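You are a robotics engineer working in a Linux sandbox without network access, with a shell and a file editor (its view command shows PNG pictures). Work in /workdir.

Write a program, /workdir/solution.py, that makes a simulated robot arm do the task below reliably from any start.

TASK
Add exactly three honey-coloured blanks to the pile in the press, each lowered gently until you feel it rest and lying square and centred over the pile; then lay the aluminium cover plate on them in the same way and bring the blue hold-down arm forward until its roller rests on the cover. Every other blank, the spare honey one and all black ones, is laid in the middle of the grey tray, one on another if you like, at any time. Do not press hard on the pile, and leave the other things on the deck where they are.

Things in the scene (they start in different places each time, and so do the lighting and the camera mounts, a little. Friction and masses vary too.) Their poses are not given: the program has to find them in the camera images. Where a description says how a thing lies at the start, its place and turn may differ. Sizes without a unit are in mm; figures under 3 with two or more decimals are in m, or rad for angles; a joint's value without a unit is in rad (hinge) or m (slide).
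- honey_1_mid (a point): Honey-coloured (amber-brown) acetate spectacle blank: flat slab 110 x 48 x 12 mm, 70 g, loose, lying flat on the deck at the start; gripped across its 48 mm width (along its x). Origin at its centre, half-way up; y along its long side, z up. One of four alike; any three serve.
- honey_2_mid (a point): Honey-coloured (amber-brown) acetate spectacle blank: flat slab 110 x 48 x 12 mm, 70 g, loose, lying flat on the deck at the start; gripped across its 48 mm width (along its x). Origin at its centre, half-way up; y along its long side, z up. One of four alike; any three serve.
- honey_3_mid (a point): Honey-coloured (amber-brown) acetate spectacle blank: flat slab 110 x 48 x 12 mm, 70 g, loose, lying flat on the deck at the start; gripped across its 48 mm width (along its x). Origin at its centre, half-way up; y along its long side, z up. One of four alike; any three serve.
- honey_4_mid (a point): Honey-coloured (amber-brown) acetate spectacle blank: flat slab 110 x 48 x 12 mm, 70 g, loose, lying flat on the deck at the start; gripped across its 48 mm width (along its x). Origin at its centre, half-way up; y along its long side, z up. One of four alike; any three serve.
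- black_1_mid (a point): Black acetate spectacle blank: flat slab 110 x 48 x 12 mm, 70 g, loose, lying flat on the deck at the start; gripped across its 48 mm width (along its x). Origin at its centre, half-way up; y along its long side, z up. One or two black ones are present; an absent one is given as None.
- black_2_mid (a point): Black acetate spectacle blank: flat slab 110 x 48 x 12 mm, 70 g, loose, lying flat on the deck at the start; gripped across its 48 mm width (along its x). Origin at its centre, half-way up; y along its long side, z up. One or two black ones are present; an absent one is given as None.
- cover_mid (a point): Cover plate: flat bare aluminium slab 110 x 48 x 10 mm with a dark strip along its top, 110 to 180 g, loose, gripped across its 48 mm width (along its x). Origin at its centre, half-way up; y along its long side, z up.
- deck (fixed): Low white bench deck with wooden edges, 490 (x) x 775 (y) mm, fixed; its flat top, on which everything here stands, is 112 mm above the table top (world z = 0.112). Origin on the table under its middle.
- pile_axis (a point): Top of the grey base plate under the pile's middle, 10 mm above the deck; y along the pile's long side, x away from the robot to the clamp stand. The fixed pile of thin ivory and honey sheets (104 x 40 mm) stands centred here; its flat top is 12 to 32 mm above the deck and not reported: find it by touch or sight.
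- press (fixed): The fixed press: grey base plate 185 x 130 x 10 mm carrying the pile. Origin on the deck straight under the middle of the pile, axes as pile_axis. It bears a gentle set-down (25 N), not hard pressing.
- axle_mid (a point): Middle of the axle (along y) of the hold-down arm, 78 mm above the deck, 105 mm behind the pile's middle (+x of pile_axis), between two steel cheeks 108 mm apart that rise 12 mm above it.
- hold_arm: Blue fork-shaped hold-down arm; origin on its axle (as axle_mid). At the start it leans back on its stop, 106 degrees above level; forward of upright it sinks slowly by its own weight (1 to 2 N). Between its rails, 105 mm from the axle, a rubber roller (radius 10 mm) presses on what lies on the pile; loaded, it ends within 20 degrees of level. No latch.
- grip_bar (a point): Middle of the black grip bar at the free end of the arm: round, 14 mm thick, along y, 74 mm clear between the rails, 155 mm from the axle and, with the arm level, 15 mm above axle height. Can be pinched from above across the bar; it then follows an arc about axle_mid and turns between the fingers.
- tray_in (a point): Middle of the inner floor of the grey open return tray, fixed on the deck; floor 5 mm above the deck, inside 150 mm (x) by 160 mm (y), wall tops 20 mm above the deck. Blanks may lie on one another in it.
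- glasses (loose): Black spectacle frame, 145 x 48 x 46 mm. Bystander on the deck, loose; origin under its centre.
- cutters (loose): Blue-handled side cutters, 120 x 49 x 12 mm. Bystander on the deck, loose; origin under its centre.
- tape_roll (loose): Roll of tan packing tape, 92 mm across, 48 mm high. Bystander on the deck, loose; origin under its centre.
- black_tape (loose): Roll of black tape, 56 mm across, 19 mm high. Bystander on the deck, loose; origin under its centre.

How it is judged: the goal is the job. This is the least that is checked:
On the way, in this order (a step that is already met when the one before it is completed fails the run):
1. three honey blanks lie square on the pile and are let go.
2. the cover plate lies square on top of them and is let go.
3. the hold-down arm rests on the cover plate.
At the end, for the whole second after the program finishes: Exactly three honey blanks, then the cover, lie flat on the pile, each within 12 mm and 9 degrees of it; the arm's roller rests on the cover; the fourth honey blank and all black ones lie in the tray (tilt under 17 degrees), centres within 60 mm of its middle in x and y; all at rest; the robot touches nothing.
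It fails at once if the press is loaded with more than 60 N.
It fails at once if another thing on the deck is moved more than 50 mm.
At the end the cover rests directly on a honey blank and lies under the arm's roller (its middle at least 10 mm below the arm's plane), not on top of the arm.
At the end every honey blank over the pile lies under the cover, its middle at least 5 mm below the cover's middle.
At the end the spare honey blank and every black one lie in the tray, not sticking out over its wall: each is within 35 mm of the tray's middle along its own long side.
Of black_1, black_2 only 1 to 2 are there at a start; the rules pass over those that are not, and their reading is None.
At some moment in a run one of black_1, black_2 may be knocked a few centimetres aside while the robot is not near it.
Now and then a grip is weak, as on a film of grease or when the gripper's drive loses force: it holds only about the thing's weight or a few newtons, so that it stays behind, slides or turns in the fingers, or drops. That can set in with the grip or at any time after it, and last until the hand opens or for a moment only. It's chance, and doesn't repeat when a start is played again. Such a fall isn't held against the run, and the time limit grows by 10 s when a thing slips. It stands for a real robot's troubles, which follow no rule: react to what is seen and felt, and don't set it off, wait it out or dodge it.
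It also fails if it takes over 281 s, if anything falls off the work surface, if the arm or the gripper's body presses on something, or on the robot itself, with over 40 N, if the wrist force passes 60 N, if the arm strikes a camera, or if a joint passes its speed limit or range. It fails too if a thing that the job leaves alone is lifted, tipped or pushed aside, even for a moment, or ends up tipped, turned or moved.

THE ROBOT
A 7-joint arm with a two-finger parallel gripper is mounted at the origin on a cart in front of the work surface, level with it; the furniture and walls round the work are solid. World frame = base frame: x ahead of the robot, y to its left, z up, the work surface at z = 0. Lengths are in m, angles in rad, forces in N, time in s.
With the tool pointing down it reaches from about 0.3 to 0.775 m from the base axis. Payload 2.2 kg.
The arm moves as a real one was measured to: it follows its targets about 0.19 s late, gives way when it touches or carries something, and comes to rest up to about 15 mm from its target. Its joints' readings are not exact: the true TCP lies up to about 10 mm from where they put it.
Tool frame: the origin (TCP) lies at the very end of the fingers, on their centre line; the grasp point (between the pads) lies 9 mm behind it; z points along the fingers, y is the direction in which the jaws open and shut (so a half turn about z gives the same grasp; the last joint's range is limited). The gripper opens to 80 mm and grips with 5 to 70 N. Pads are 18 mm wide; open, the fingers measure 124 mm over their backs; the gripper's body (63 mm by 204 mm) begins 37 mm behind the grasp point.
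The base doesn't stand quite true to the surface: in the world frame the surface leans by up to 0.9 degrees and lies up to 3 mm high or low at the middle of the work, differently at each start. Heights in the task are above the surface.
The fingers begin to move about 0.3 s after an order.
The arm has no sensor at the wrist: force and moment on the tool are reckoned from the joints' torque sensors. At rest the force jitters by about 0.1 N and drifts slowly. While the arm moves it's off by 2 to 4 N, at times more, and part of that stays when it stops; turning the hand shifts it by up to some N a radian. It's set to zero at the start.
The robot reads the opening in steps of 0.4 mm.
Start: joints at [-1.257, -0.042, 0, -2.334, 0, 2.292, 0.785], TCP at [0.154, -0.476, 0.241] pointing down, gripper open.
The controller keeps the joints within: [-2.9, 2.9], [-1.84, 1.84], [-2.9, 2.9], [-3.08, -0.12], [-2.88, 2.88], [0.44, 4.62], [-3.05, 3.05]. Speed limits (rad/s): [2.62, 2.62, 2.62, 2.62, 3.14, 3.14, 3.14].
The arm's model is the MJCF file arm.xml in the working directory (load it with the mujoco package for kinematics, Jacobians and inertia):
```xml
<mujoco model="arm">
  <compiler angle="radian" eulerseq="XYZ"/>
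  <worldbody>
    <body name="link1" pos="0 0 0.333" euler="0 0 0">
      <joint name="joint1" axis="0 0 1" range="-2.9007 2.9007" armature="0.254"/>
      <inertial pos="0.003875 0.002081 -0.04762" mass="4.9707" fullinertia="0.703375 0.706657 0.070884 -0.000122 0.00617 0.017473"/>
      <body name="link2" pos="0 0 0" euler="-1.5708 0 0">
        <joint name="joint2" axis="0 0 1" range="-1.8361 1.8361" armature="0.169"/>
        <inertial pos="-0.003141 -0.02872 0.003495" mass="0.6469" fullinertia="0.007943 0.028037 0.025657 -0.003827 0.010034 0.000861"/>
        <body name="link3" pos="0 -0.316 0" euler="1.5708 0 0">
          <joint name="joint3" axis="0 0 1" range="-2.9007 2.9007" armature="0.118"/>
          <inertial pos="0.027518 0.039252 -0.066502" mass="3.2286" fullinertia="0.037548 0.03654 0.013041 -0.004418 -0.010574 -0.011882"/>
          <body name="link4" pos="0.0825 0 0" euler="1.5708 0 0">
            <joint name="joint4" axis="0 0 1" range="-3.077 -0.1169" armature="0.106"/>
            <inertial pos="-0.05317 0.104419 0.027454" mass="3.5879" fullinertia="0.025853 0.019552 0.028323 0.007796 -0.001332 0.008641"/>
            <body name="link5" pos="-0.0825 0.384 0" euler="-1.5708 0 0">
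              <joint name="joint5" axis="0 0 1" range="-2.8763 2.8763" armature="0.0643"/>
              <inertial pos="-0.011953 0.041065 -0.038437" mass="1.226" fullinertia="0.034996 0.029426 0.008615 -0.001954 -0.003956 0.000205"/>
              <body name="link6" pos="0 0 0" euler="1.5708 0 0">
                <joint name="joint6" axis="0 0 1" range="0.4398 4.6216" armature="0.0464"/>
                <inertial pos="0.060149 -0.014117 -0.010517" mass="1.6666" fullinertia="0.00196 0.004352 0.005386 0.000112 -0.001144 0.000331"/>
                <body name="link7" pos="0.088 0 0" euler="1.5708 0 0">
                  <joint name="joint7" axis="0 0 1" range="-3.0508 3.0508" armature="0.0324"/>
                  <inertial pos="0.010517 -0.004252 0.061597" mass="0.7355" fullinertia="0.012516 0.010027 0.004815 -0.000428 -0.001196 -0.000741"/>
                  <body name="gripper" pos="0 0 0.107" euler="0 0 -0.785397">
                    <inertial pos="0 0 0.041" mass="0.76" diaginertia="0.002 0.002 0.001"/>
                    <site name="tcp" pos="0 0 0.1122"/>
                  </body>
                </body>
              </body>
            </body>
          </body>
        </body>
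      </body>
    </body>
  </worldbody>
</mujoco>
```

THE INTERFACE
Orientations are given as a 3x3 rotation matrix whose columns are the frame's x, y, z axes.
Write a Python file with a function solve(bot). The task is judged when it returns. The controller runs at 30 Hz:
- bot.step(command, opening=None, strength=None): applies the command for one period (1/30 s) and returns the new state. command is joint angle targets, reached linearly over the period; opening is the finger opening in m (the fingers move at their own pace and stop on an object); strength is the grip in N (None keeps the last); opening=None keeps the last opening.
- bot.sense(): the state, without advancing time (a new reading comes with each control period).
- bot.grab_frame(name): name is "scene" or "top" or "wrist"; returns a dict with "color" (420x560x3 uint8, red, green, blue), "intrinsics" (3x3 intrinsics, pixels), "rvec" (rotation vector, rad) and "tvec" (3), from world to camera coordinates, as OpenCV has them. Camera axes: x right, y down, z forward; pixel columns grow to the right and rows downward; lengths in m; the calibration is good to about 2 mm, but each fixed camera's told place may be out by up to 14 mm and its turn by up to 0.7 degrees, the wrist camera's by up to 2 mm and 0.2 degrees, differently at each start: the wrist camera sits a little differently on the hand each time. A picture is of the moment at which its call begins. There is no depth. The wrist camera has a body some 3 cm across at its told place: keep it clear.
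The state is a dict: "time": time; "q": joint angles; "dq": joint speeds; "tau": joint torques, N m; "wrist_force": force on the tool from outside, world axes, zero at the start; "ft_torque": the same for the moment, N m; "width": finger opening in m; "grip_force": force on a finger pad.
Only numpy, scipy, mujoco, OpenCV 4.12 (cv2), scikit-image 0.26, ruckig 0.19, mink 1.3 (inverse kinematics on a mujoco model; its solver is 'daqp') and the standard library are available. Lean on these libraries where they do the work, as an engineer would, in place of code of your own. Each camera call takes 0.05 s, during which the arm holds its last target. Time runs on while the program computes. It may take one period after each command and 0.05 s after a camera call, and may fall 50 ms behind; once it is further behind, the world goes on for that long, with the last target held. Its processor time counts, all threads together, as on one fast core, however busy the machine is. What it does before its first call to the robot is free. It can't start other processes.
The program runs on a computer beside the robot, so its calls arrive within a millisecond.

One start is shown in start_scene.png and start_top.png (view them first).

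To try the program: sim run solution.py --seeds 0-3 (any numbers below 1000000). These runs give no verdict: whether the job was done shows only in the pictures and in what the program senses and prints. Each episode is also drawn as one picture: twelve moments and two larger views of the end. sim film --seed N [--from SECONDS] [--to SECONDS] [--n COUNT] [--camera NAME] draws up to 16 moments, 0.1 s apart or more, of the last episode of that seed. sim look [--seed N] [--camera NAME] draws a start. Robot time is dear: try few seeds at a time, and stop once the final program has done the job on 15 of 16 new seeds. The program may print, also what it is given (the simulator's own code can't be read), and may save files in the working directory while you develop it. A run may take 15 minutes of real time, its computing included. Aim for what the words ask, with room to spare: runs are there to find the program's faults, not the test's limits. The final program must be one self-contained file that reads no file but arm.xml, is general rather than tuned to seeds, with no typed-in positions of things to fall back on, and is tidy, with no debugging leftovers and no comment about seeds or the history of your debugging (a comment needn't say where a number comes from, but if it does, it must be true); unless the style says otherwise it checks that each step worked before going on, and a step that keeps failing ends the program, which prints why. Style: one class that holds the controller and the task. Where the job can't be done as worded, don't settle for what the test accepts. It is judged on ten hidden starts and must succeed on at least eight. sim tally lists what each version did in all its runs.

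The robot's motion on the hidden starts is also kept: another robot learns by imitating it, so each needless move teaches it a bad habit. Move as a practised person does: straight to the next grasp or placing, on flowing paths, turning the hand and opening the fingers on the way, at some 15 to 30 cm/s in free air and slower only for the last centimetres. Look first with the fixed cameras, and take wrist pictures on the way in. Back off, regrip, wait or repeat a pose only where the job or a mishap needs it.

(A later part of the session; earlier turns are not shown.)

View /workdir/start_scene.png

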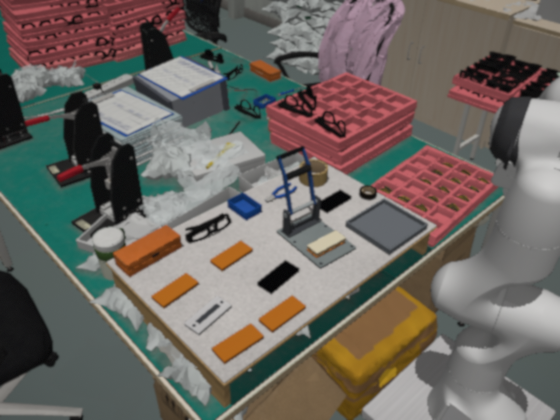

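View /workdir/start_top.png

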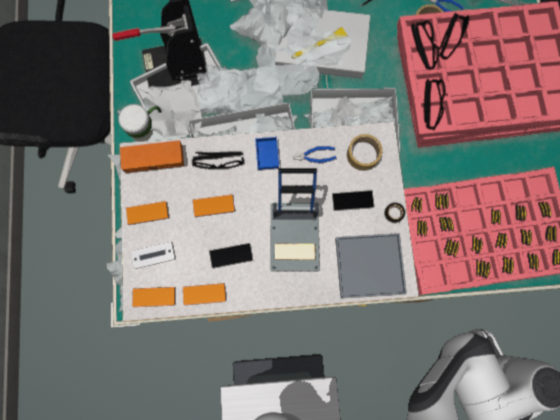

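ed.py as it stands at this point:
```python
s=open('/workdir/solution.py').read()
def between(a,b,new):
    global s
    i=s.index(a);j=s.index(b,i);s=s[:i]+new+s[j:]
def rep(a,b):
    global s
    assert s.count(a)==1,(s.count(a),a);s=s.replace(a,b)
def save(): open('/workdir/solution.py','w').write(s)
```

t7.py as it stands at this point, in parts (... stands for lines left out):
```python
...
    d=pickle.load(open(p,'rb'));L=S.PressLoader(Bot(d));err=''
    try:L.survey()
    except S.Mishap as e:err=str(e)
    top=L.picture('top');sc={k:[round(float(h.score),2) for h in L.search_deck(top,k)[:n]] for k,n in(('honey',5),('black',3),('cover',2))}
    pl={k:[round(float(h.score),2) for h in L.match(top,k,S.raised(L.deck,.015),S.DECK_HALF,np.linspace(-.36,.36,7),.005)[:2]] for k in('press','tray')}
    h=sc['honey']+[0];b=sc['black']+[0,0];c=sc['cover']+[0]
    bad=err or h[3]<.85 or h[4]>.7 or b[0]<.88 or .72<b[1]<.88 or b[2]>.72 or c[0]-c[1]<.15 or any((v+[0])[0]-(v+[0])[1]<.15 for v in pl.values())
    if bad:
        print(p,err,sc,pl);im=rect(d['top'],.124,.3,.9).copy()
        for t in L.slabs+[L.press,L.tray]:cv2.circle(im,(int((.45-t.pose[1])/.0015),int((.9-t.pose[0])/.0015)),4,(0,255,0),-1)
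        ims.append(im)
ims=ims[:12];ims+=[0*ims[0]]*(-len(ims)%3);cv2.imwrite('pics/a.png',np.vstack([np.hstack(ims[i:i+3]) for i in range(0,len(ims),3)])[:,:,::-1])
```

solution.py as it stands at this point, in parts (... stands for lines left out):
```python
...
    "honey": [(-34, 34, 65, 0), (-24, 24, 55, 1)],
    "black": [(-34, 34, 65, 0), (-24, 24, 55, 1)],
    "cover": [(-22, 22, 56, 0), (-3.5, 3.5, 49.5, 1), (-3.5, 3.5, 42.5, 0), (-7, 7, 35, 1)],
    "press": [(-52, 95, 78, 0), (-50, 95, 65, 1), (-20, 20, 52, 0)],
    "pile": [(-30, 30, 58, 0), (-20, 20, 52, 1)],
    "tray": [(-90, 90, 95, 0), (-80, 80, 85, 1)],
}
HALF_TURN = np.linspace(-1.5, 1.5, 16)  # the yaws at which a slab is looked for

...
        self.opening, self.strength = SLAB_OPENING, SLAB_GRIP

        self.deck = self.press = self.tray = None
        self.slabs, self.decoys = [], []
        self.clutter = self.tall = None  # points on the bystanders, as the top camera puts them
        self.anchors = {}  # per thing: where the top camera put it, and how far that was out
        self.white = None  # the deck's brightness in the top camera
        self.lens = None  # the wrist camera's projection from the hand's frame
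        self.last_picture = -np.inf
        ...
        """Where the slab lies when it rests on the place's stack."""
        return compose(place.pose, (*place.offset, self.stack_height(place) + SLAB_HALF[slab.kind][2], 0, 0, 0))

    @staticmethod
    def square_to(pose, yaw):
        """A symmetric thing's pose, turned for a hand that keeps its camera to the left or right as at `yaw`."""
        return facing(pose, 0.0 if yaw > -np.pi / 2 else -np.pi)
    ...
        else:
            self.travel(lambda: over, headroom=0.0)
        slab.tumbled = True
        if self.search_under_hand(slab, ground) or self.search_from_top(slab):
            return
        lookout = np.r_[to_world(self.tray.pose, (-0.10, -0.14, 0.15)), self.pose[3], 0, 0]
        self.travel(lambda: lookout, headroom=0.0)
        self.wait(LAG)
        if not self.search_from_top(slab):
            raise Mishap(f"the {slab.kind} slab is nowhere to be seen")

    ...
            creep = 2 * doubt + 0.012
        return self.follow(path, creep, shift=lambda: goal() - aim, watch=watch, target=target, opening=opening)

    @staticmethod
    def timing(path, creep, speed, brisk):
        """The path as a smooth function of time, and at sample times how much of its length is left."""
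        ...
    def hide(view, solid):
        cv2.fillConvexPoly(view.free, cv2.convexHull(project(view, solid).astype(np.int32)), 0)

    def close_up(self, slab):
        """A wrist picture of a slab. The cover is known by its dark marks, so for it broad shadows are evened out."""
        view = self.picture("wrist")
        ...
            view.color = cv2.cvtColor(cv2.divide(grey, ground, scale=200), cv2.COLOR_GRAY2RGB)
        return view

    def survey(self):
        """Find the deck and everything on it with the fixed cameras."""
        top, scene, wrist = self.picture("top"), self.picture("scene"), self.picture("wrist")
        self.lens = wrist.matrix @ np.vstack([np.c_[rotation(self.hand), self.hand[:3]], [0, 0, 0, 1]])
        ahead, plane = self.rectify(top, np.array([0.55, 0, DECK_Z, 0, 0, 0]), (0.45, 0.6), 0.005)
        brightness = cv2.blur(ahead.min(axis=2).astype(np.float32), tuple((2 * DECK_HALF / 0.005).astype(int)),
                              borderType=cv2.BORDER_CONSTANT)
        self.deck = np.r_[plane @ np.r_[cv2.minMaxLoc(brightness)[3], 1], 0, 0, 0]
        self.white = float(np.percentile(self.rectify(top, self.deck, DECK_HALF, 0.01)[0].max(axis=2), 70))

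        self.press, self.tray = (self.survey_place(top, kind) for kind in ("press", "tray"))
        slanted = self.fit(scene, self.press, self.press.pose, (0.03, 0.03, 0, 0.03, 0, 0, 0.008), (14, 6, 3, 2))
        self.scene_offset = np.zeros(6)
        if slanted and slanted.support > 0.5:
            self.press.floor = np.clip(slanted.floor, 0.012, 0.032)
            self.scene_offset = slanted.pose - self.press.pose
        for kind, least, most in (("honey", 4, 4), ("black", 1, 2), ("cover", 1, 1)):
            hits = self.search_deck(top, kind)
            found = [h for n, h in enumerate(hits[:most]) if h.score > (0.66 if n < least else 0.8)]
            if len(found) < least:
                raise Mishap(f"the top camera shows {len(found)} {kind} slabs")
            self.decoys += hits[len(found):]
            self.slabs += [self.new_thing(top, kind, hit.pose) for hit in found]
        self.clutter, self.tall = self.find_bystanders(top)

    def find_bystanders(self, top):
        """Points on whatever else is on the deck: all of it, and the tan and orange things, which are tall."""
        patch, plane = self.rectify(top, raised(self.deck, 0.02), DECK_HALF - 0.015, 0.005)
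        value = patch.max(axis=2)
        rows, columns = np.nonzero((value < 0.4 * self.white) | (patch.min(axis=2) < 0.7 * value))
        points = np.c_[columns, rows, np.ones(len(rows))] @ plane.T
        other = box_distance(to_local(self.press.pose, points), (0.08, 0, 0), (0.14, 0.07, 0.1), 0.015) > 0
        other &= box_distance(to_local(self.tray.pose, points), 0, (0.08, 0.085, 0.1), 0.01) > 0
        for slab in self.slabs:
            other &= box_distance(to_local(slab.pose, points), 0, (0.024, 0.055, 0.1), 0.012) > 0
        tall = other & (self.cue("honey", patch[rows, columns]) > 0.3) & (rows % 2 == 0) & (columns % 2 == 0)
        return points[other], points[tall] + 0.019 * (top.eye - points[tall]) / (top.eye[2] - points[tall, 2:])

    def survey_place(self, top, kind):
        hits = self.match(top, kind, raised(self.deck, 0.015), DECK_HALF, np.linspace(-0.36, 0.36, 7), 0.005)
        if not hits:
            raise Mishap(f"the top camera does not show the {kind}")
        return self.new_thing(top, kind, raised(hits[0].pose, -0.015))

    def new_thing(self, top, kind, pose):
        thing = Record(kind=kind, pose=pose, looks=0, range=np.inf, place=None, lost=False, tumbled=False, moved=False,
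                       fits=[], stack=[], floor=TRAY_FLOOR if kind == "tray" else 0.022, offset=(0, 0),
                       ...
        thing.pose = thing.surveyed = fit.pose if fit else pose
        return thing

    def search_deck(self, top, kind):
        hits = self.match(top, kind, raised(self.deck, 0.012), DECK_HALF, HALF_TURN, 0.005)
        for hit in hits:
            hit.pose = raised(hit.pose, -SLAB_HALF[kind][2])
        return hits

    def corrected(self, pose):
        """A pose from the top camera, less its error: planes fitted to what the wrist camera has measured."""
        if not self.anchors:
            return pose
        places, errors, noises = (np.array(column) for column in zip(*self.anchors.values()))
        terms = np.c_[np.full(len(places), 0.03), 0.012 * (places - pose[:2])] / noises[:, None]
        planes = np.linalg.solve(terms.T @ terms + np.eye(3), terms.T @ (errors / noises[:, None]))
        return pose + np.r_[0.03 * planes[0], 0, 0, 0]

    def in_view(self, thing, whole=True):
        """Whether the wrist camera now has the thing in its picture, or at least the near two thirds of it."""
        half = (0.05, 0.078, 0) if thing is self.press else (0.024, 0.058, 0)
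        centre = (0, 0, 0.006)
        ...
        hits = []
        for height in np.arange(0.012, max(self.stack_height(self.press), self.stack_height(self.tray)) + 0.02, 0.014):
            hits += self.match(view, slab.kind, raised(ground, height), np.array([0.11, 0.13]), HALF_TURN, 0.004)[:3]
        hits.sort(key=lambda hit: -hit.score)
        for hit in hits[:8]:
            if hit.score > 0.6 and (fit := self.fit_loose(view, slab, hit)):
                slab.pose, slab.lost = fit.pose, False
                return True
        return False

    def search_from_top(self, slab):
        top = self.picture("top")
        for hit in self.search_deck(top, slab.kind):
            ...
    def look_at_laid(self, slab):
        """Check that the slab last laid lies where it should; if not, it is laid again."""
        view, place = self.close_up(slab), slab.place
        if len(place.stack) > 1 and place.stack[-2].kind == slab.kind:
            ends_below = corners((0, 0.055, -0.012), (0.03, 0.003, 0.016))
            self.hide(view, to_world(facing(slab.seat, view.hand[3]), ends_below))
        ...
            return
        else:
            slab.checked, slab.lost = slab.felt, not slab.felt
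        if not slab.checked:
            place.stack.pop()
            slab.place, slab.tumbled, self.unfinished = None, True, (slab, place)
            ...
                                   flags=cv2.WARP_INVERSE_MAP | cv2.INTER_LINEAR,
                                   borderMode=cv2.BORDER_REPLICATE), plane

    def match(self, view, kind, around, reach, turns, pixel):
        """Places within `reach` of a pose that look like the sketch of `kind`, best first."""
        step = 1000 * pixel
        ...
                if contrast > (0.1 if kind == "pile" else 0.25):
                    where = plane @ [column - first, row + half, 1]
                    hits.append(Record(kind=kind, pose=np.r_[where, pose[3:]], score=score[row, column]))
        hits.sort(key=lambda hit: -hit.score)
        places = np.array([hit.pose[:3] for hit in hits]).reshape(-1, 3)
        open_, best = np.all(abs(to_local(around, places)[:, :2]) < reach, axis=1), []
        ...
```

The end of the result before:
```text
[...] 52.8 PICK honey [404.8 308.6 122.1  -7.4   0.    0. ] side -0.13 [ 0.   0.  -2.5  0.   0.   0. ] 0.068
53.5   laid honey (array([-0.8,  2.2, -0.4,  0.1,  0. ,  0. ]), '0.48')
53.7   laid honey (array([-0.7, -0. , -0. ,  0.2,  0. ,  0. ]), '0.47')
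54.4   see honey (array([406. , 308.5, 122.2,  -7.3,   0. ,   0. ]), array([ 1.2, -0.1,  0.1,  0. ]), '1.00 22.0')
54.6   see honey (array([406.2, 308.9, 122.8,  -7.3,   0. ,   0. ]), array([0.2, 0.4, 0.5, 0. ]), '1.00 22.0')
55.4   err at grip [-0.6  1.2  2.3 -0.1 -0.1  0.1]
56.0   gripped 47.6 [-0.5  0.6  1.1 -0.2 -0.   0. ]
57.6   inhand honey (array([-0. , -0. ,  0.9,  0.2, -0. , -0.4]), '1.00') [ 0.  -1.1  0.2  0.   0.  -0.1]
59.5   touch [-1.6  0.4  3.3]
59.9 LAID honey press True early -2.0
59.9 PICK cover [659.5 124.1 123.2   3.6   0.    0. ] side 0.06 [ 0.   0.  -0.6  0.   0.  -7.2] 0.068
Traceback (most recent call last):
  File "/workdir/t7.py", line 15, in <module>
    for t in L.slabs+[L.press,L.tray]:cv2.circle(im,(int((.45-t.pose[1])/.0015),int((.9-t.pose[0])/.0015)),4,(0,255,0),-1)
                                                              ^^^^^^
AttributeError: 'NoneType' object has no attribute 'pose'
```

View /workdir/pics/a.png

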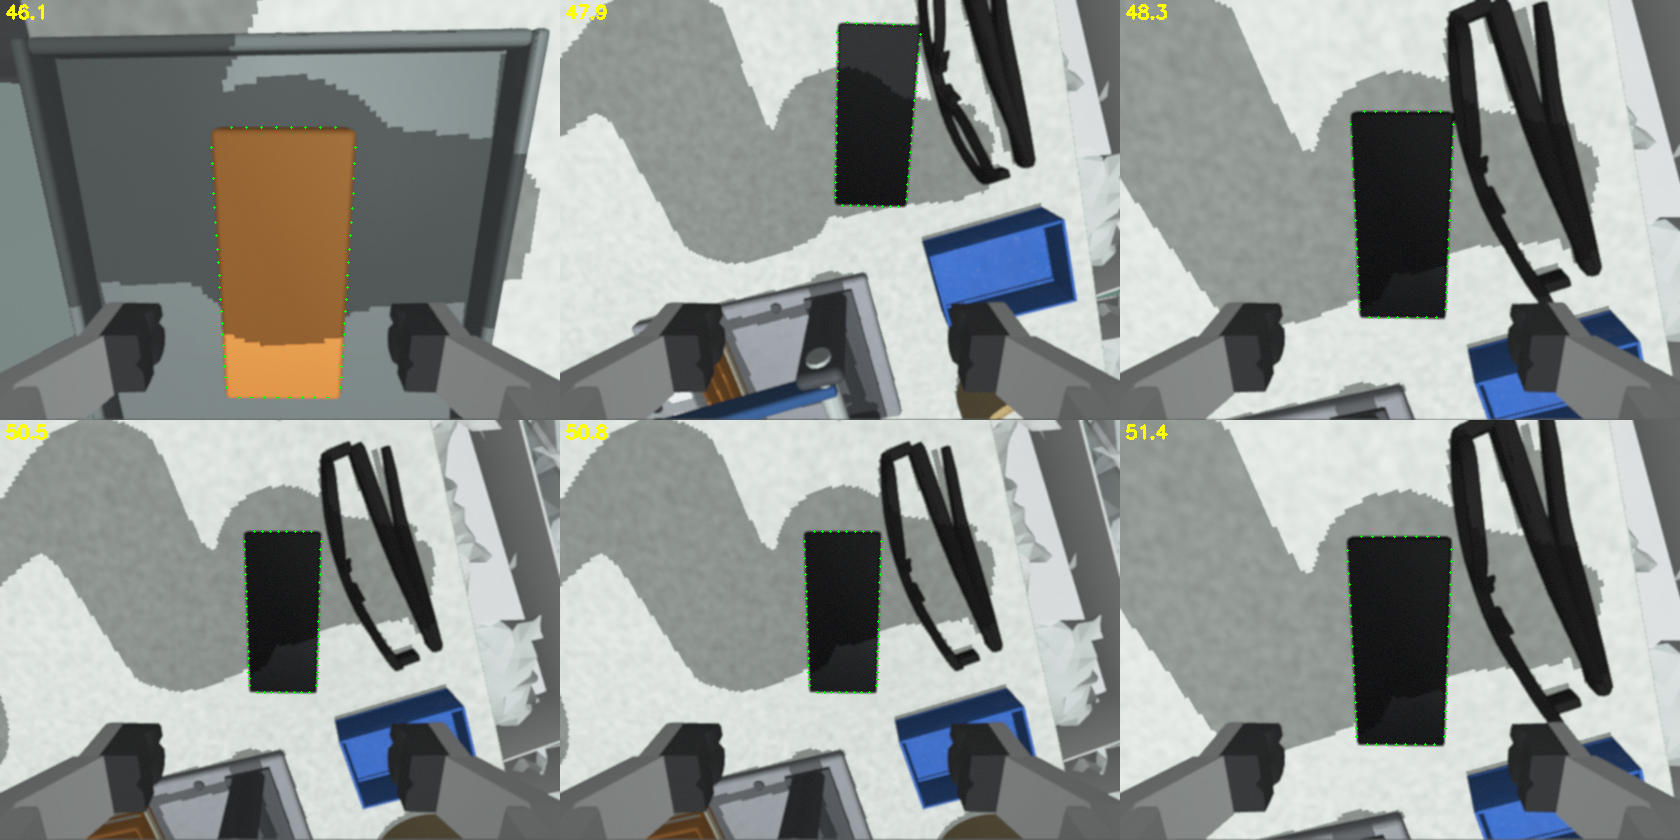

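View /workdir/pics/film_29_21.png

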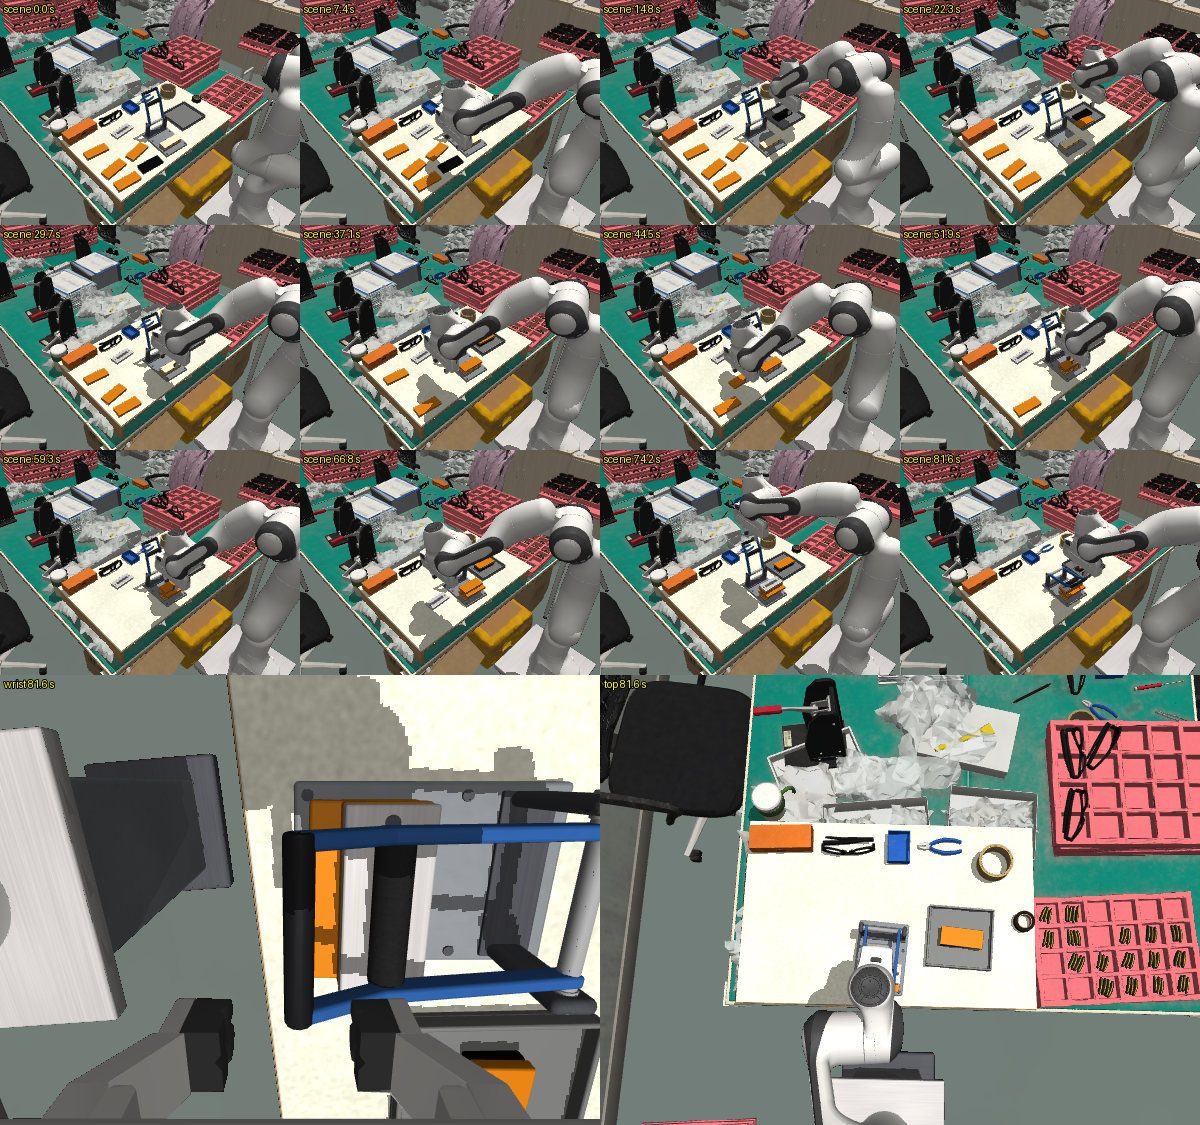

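```bash
cd /workdir; sed -i 's/for t in L.slabs+\[L.press,L.tray\]:/for t in [x for x in L.slabs+[L.press,L.tray] if x]:/; s/print(p,err,sc,pl)/print(p,err,L.deck[:2],L.white,sc,pl)/' t7.py; python t7.py
```

View /workdir/pics/a.png

```text
data/s23526049.pkl  [ 0.59 -0.01] 220.0 {'honey': [0.99, 0.97, 0.97, 0.95, 0.59], 'black': [0.93, 0.74, 0.58], 'cover': [0.84, 0.6]} {'press': [0.93, 0.48], 'tray': [0.93, 0.5]}
data/s23535345.pkl  [0.595 0.   ] 204.0 {'honey': [0.98, 0.94, 0.94, 0.93, 0.59], 'black': [0.94, 0.64, 0.62], 'cover': [0.8, 0.66]} {'press': [0.91, 0.55], 'tray': [0.92, 0.5]}
data/s23540172.pkl  [0.61  0.005] 227.0 {'honey': [0.99, 0.98, 0.96, 0.96, 0.58], 'black': [0.97, 0.95, 0.74], 'cover': [0.8, 0.64]} {'press': [0.9, 0.52], 'tray': [0.84, 0.48]}
data/s26402317.pkl the top camera shows 3 honey slabs [ 0.67  -0.015] 204.0 {'honey': [0.96, 0.94, 0.93, 0.59, 0.49], 'black': [0.97, 0.75, 0.63], 'cover': [0.95, 0.67]} {'press': [0.84, 0.46], 'tray': [0.76, 0.51]}
data/s26407192.pkl  [ 0.59 -0.02] 224.0 {'honey': [0.99, 0.98, 0.98, 0.96, 0.61], 'black': [0.98, 0.73, 0.66], 'cover': [0.85, 0.69]} {'press': [0.91, 0.64], 'tray': [0.92, 0.48]}
data/s26407202.pkl  [0.61 0.01] 230.0 {'honey': [0.98, 0.96, 0.96, 0.95, 0.59], 'black': [0.93, 0.75, 0.62], 'cover': [0.87, 0.75]} {'press': [0.88, 0.59], 'tray': [0.92, 0.56]}
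data/s26416227.pkl the top camera does not show the press [ 0.76 -0.01] 213.0 {'honey': [0.96, 0.94, 0.59, 0.52, 0.5], 'black': [0.74, 0.74, 0.73], 'cover': [0.63, 0.59]} {'press': [], 'tray': []}
data/s26424256.pkl the top camera shows 1 honey slabs [ 0.76  -0.015] 218.0 {'honey': [0.97, 0.59, 0.5, 0.5], 'black': [0.94, 0.8, 0.77], 'cover': [0.74, 0.72]} {'press': [0.53], 'tray': [0.47]}
data/s26433281.pkl  [0.66 0.01] 235.0 {'honey': [0.99, 0.98, 0.96, 0.96, 0.58], 'black': [0.77, 0.65, 0.62], 'cover': [0.87, 0.67]} {'press': [0.9, 0.48], 'tray': [0.66, 0.54]}
data/s26441151.pkl  [ 0.575 -0.005] 210.0 {'honey': [0.98, 0.97, 0.95, 0.95, 0.59], 'black': [0.94, 0.94, 0.64], 'cover': [0.94, 0.82]} {'press': [0.9, 0.53], 'tray': [0.87, 0.61]}
data/s26446296.pkl  [0.585 0.   ] 216.0 {'honey': [0.99, 0.96, 0.96, 0.95, 0.59], 'black': [0.99, 0.96, 0.64], 'cover': [0.89, 0.76]} {'press': [0.93, 0.6], 'tray': [0.88, 0.54]}
data/s26460970.pkl the top camera shows 2 honey slabs [ 0.76 -0.01] 223.0 {'honey': [0.94, 0.92, 0.59, 0.53, 0.51], 'black': [0.96, 0.79, 0.69], 'cover': [0.86, 0.68]} {'press': [0.48], 'tray': [0.5]}
data/s26470163.pkl  [0.58 0.01] 209.0 {'honey': [0.98, 0.98, 0.96, 0.95, 0.59], 'black': [0.93, 0.62, 0.61], 'cover': [0.81, 0.67]} {'press': [0.93, 0.57], 'tray': [0.95, 0.5]}
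data/s26472031.pkl  [ 0.595 -0.005] 228.0 {'honey': [0.98, 0.97, 0.95, 0.93, 0.6], 'black': [0.97, 0.95, 0.75], 'cover': [0.9, 0.73]} {'press': [0.93, 0.56], 'tray': [0.92, 0.49]}
```

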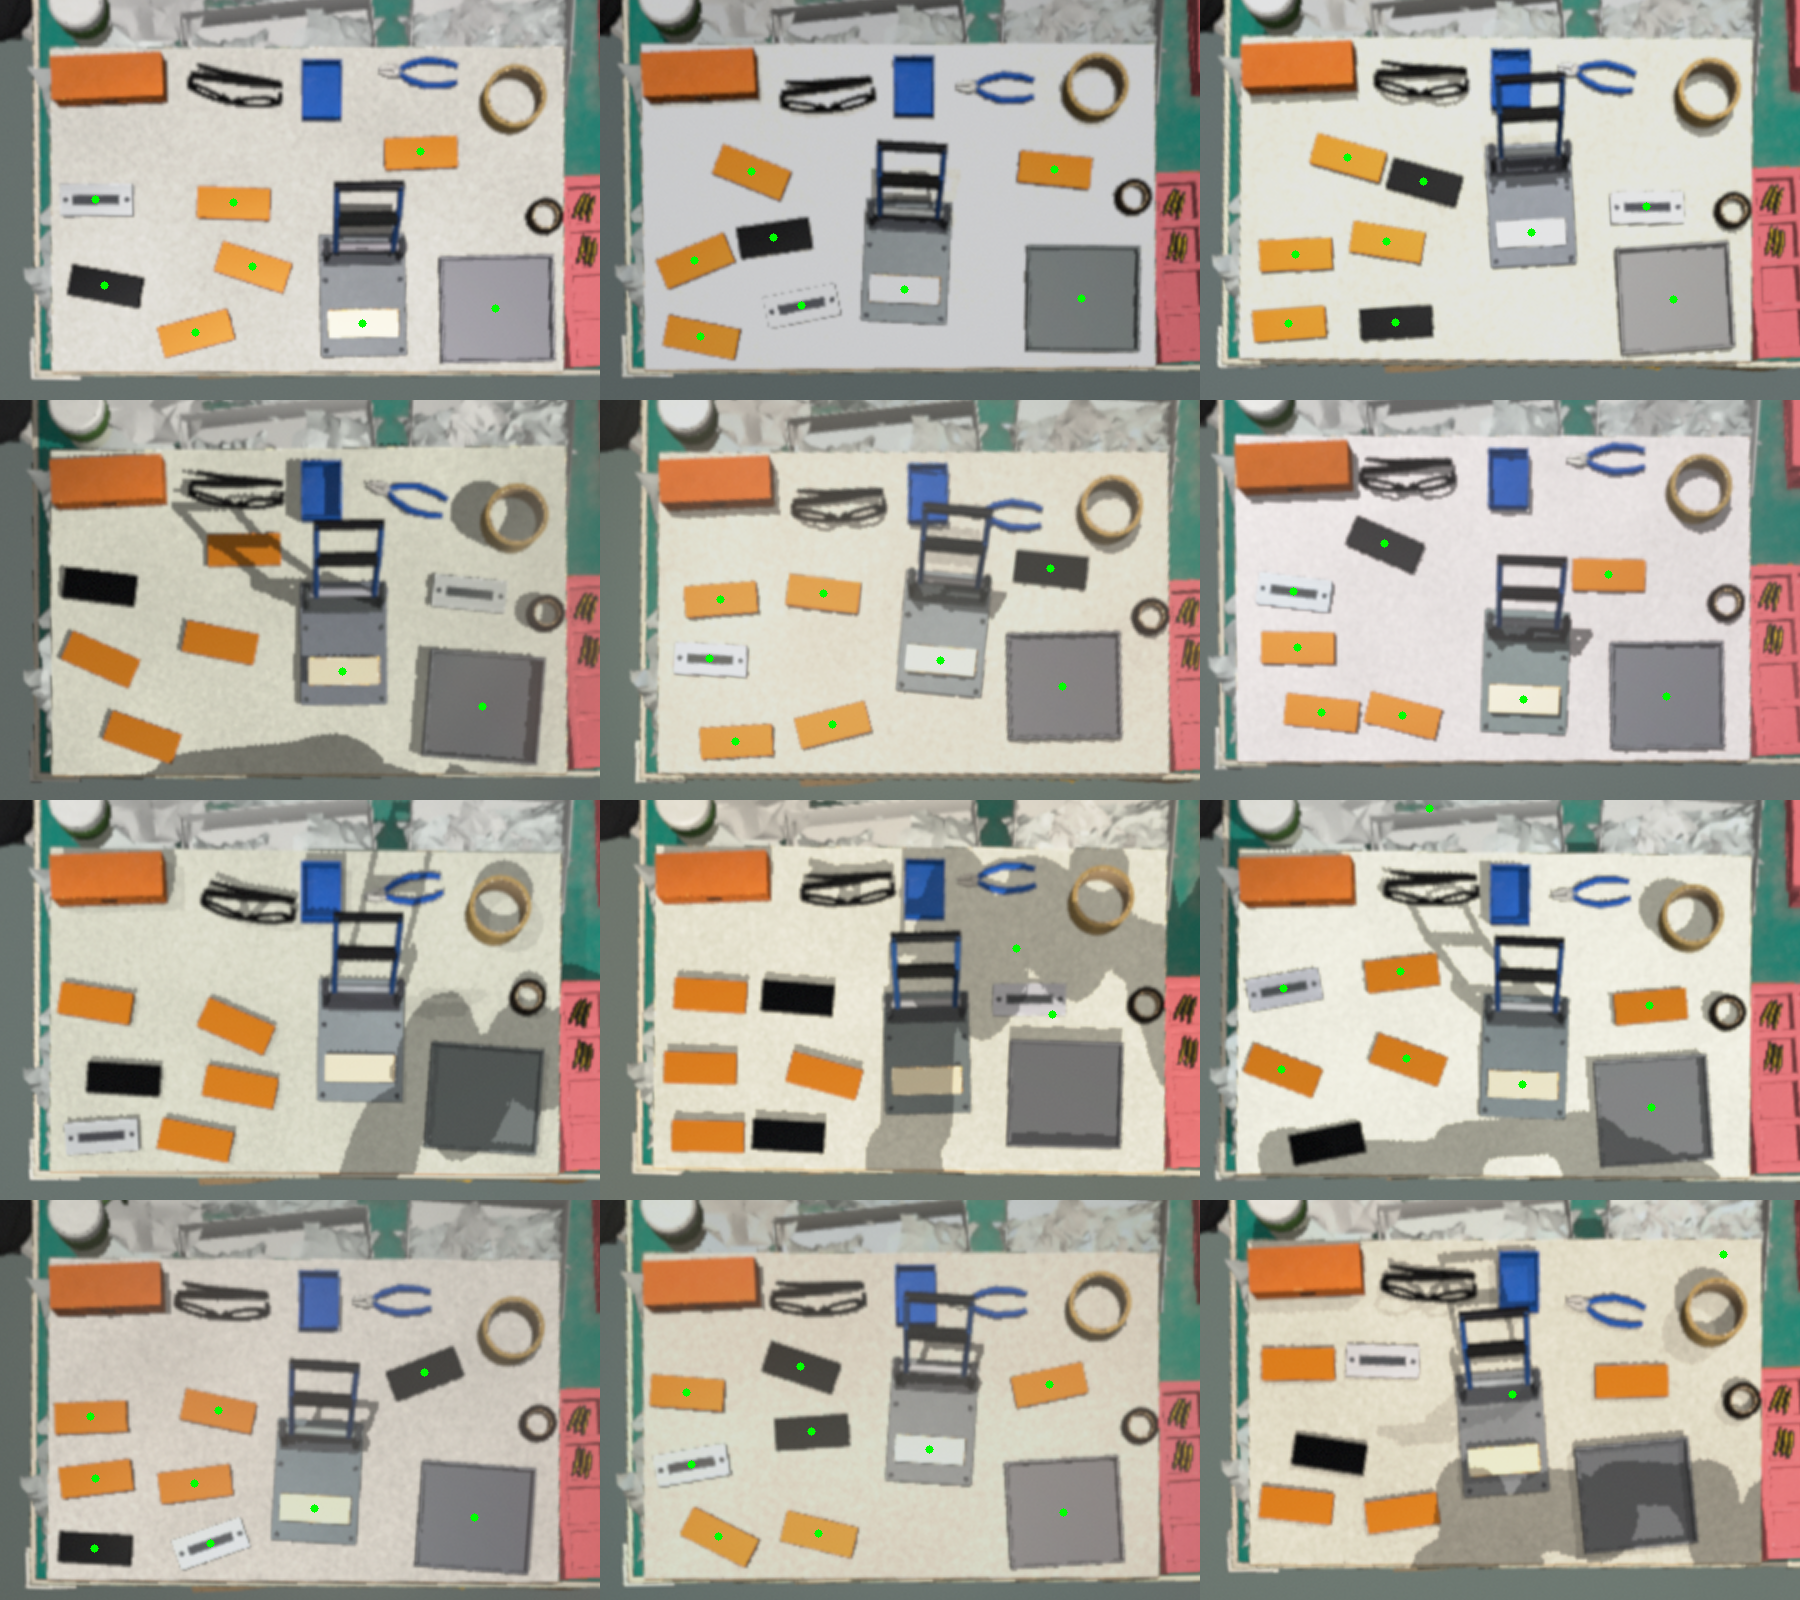

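```bash
cd /workdir; python - <<'E'
from ed import *
rep('''    "tray": [(-90, 90, 95, 0), (-80, 80, 85, 1)],''','''    "tray": [(-90, 90, 95, 0), (-80, 80, 85, 1)],
    "deck": [(-270, 270, 410, 1), (-245, 245, 387, 0)],''')
rep('"press": [(-52, 95, 78, 0), (-50, 95, 65, 1), (-20, 20, 52, 0)]','"press": [(-60, 130, 75, 0), (-50, 150, 65, 1), (-20, 20, 52, 0)]')
between("    def match(self","        hits.sort(key=lambda hit: -hit.score)\n        places",'''    @staticmethod
    def draw(kind, pixel):
        """The sketch of `kind` as a picture, and the column and row of its origin."""
        step = 1000 * pixel
        (first, last, half, ground), *rectangles = SKETCH[kind]
        first, last, half = (round(size / step) for size in (first, last, half))
        x, y = np.meshgrid(np.arange(first, last + 1) * step, np.arange(-half, half + 1) * step)
        sketch = np.full(x.shape, ground, np.float32)
        for low, high, length, shade in rectangles:
            inside = np.clip(np.min([x - low, high - x, length - abs(y)], axis=0) / step + 0.5, 0, 1)
            sketch += inside * (shade - sketch)
        return sketch, (-first, half)

    @staticmethod
    def likeness(kind, image, sketch):
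        """Slabs are compared by their shades. Large things lie partly in shadow, so only their edges count."""
        if kind in ("deck", "press", "tray"):
            slopes, wanted = np.dstack(np.gradient(image)), np.dstack(np.gradient(sketch))
            return cv2.matchTemplate(np.clip(slopes / 0.05, -1, 1), wanted / abs(wanted).sum(), cv2.TM_CCORR)
        rows, columns = sketch.shape
        mean, square = (cv2.blur(a, (columns, rows), anchor=(0, 0))[:1 - rows, :1 - columns] for a in (image, image ** 2))
        contrast = np.sqrt(np.maximum(square - mean ** 2, 0)) / sketch.std()
        return cv2.matchTemplate(image, sketch, cv2.TM_CCOEFF_NORMED) * (contrast > (0.1 if kind == "pile" else 0.25))

    def match(self, view, kind, around, reach, turns, pixel):
        """Places within `reach` (x, y) of a pose that look like the sketch of `kind`, best first."""
        sketch, origin = self.draw(kind, pixel)
        margin = pixel * (np.array(sketch.shape[::-1]) - origin)
        hits = []
        for turn in turns:
            pose = around + [0, 0, 0, turn, 0, 0]
            c, s = abs(np.cos(turn)), abs(np.sin(turn))
            patch, plane = self.rectify(view, pose, np.array([[c, s], [s, c]]) @ reach + margin, pixel)
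            score = self.likeness(kind, self.cue(kind, patch), sketch)
            for row, column in np.argwhere((score > 0.4) & (score == cv2.dilate(score, np.ones((7, 7))))):
                where = plane @ [column + origin[0], row + origin[1], 1]
                hits.append(Record(pose=np.r_[where, pose[3:]], score=score[row, column]))
''')
between("        ahead, plane = self.rectify","        self.white =",'''        ahead = np.array([0.55, 0, DECK_Z, 0, 0, 0])  # the middle of the arm's reach
        self.deck = self.best_match(top, "deck", ahead, (0.2, 0.2), [0], 0.01)
''')
between("        self.press, self.tray = (self.survey_place","        slanted =",'''        self.press, self.tray = (
            self.new_thing(top, kind, raised(self.best_match(top, kind, raised(self.deck, 0.015), DECK_HALF - 0.04,
                                                             np.linspace(-0.32, 0.32, 9), 0.005), -0.015))
            for kind in ("press", "tray"))
''')
between("    def survey_place(","    def new_thing",'''    def best_match(self, view, kind, *search):
        hits = self.match(view, kind, *search)
        if not hits:
            raise Mishap(f"the {view.name} camera does not show the {kind}")
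        return hits[0].pose

''')
between("            hits = self.search_deck(top, kind)\n            found","            if len(found)",'''            hits = [hit for hit in self.search_deck(top, kind) if self.off_fixtures(hit.pose[:3], 0.0)]
            found = [hit for n, hit in enumerate(hits[:most]) if hit.score > (0.65 if n < least else 0.8)]
''')
rep("            self.decoys += hits[len(found):]\n","")
rep("self.slabs, self.decoys = [], []","self.slabs = []")
between("        other = box_distance(to_local(self.press.pose, points)","        for slab in self.slabs:","        other = self.off_fixtures(points, 0.012)\n")
rep("    def find_bystanders(",'''    def off_fixtures(self, points, margin):
        """Which points of the top view lie beside the tray and the press with its upright arm."""
        return ((box_distance(to_local(self.press.pose, points), (0.095, 0, 0), (0.15, 0.068, 0.1), margin) > 0)
                & (box_distance(to_local(self.tray.pose, points), 0, (0.08, 0.085, 0.1), margin) > 0))

    def find_bystanders(''')
between("    def search_deck(","    def corrected(",'''    def search_deck(self, top, kind):
        """Likely places of a slab in the top view. The cover's small marks get a second, finer comparison."""
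        hits = self.match(top, kind, raised(self.deck, 0.012), DECK_HALF, HALF_TURN, 0.005)
        if kind == "cover":
            even = self.even_out(top, 9)
            hits = [finer for hit in hits[:30] if self.is_pale(top, hit.pose)
                    for finer in self.match(even, kind, hit.pose, (0.012, 0.016), (-0.08, 0, 0.08), 0.002)[:1]]
            hits.sort(key=lambda hit: -hit.score)
        return [Record(pose=raised(hit.pose, -SLAB_HALF[kind][2]), score=hit.score) for hit in hits]

    def is_pale(self, top, pose):
        """Whether a slab's footprint in the top view is nearly free of colour and of black."""
        patch = self.rectify(top, pose, (0.018, 0.048), 0.003)[0]
        value = patch.max(axis=2)
        return np.mean((patch.min(axis=2) < 0.75 * value - 5) | (value < 0.18 * self.white)) < 0.12

''')
between("    def close_up(","    def survey(",'''    @staticmethod
    def even_out(view, size):
        """The picture with only its dark marks narrower than `size` pixels; broad shadows are gone."""
        grey = view.color.max(axis=2)
        ground = cv2.morphologyEx(cv2.blur(grey, (3, 3)), cv2.MORPH_CLOSE, np.ones((size, size)))
        return Record(**{**vars(view), "color": cv2.cvtColor(cv2.divide(grey, ground, scale=200), cv2.COLOR_GRAY2RGB)})

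    def close_up(self, slab):
        """A wrist picture of a slab, whose outline does not show against stacked slabs of its own colour."""
        view = self.picture("wrist")
        for other in self.tray.stack + self.press.stack:
            if other is not slab and other.kind == slab.kind:
                self.hide(view, to_world(other.pose, corners(0, (0.021, 0.053, 0.005))))
        if slab.kind != "cover":
            return view
        middle = compose(view.hand, slab.in_hand) if slab is self.held else slab.pose
        span = np.linalg.norm(np.diff(project(view, to_world(middle, [(-0.012, 0, 0), (0.012, 0, 0)])), axis=0))
        return self.even_out(view, int(np.clip(span, 40, 120)) | 1)

''')
between("    def search_from_top(","    @staticmethod\n    def unhidden",'''    def search_from_top(self, slab, least_score):
        top = self.picture("top")
        taken = [s.pose for s in self.slabs if s.kind == slab.kind and (s is not slab or s.range == np.inf)]
        for hit in self.search_deck(top, slab.kind):
            pose = self.corrected(hit.pose)
            if (hit.score > least_score and self.unhidden(top, hit.pose)
                    and all(np.linalg.norm(other[:2] - pose[:2]) > 0.025 for other in taken)):
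                slab.pose, slab.lost = pose, False
                return True
        return False

''')
rep("or self.search_from_top(slab):","or self.search_from_top(slab, 0.8):")
rep("if not self.search_from_top(slab):","if not self.search_from_top(slab, 0.65):")
between("        if len(place.stack) > 1 and place.stack[-2]","        if not slab.checked:",'''        fit = None
        for across, along in ((0, 0), (-0.01, 0), (0.01, 0), (0, -0.012), (0, 0.012), (-0.02, 0), (0.02, 0)):
            trial = self.fit(view, slab, compose(slab.seat, (across, along, 0, 0, 0, 0)),
                             (0.01, 0.01, 0.003, 0.1, 0, 0, 0), (16, 6, 2))
            if trial and (not fit or trial.support > fit.support + 0.05):
                fit = trial
            if fit and fit.support > 0.8:
                break
        slab.looks += 1
        if fit and fit.support > 0.65 and not self.is_another(fit.pose, slab):
            slab.pose = fit.pose
            limits = (0.007, 0.007, 0.007, 0.08) if place is self.press else (0.012, 0.015, 0.008, 0.25)
            slab.checked = np.all(abs(compose(invert(slab.seat), fit.pose)[:4]) < limits)
        elif slab.looks < 2:
            return
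        else:
            slab.lost = True
''')
s=open('solution.py').read() if False else None
save()
E
sed -i 's/DECK_HALF,np.linspace(-.36,.36,7)/DECK_HALF-.04,np.linspace(-.32,.32,9)/; s/for h in L.search_deck(top,k)\[:n\]\]/for h in L.search_deck(top,k) if L.tray and L.off_fixtures(h.pose[:3],0)][:n]/; s/    top=L.picture/    decks.append(L.deck[:2]);top=L.picture/; s/^ims=\[\]/ims=[];decks=[]/' t7.py; echo 'print(np.min(decks,0),np.max(decks,0))' >> t7.py; time python t7.py
```

View /workdir/pics/a.png

```text
data/s23533337.pkl  [0.59 0.  ] 204.0 {'honey': [0.97, 0.97, 0.95, 0.94, 0.6], 'black': [0.98, 0.97, 0.59], 'cover': [0.92, 0.77]} {'press': [0.83, 0.59], 'tray': [0.6, 0.58]}
data/s23540172.pkl  [0.6  0.01] 227.0 {'honey': [0.98, 0.98, 0.95, 0.94, 0.58], 'black': [0.98, 0.96, 0.56], 'cover': [0.91, 0.67]} {'press': [0.87, 0.64], 'tray': [0.67, 0.56]}
data/s26407192.pkl  [ 0.58 -0.02] 224.0 {'honey': [0.99, 0.98, 0.98, 0.97, 0.61], 'black': [0.98, 0.6, 0.52], 'cover': [0.9, 0.78]} {'press': [0.82, 0.56], 'tray': [0.87, 0.52]}
data/s26407202.pkl  [0.61 0.01] 230.0 {'honey': [0.98, 0.96, 0.96, 0.95, 0.59], 'black': [0.93, 0.58, 0.56], 'cover': [0.91, 0.77]} {'press': [0.85, 0.51], 'tray': [0.85, 0.58]}
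data/s26421048.pkl  [ 0.58 -0.02] 227.0 {'honey': [0.98, 0.98, 0.98, 0.96, 0.59], 'black': [0.98, 0.59, 0.56], 'cover': [0.92, 0.47]} {'press': [0.91, 0.62], 'tray': [0.8, 0.66]}
data/s26422731.pkl  [0.56 0.  ] 210.0 {'honey': [0.99, 0.94, 0.94, 0.94, 0.6], 'black': [0.95, 0.93, 0.68], 'cover': [0.89, 0.81]} {'press': [0.92, 0.59], 'tray': [0.94, 0.54]}
data/s26427582.pkl  [0.6  0.01] 218.0 {'honey': [0.97, 0.96, 0.95, 0.94, 0.59], 'black': [0.94, 0.59, 0.57], 'cover': [0.91, 0.77]} {'press': [0.88, 0.61], 'tray': [0.79, 0.52]}
data/s26433303.pkl  [0.58 0.01] 219.0 {'honey': [0.99, 0.98, 0.98, 0.98, 0.59], 'black': [0.95, 0.6, 0.58], 'cover': [0.9, 0.77]} {'press': [0.9, 0.62], 'tray': [0.82, 0.56]}
data/s26438837.pkl  [ 0.59 -0.02] 224.0 {'honey': [0.99, 0.98, 0.96, 0.95, 0.59], 'black': [0.94, 0.57, 0.48], 'cover': [0.9, 0.69]} {'press': [0.83, 0.58], 'tray': [0.59, 0.56]}
data/s26454488.pkl  [0.58 0.  ] 213.0 {'honey': [0.99, 0.96, 0.95, 0.93, 0.6], 'black': [0.93, 0.64, 0.58], 'cover': [0.91, 0.68]} {'press': [0.88, 0.58], 'tray': [0.61, 0.54]}
data/s26458569.pkl  [0.59 0.01] 218.0 {'honey': [0.98, 0.97, 0.96, 0.94, 0.58], 'black': [0.95, 0.59, 0.54], 'cover': [0.9, 0.7]} {'press': [0.87, 0.58], 'tray': [0.75, 0.62]}
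data/s26463260.pkl  [0.6  0.01] 218.0 {'honey': [0.98, 0.97, 0.96, 0.95, 0.59], 'black': [0.96, 0.64, 0.6], 'cover': [0.91, 0.77]} {'press': [0.95, 0.64], 'tray': [0.93, 0.62]}
data/s26466029.pkl  [ 0.58 -0.01] 228.0 {'honey': [0.99, 0.99, 0.98, 0.93, 0.59], 'black': [0.96, 0.95, 0.62], 'cover': [0.89, 0.77]} {'press': [0.97, 0.59], 'tray': [0.96, 0.58]}
data/s26472745.pkl  [ 0.6  -0.01] 226.0 {'honey': [0.97, 0.96, 0.93, 0.93, 0.59], 'black': [0.99, 0.93, 0.6], 'cover': [0.91, 0.79]} {'press': [0.96, 0.65], 'tray': [0.82, 0.55]}
[ 0.56 -0.02] [0.61 0.03]

real	0m39.677s
user	0m39.750s
sys	0m0.218s
```

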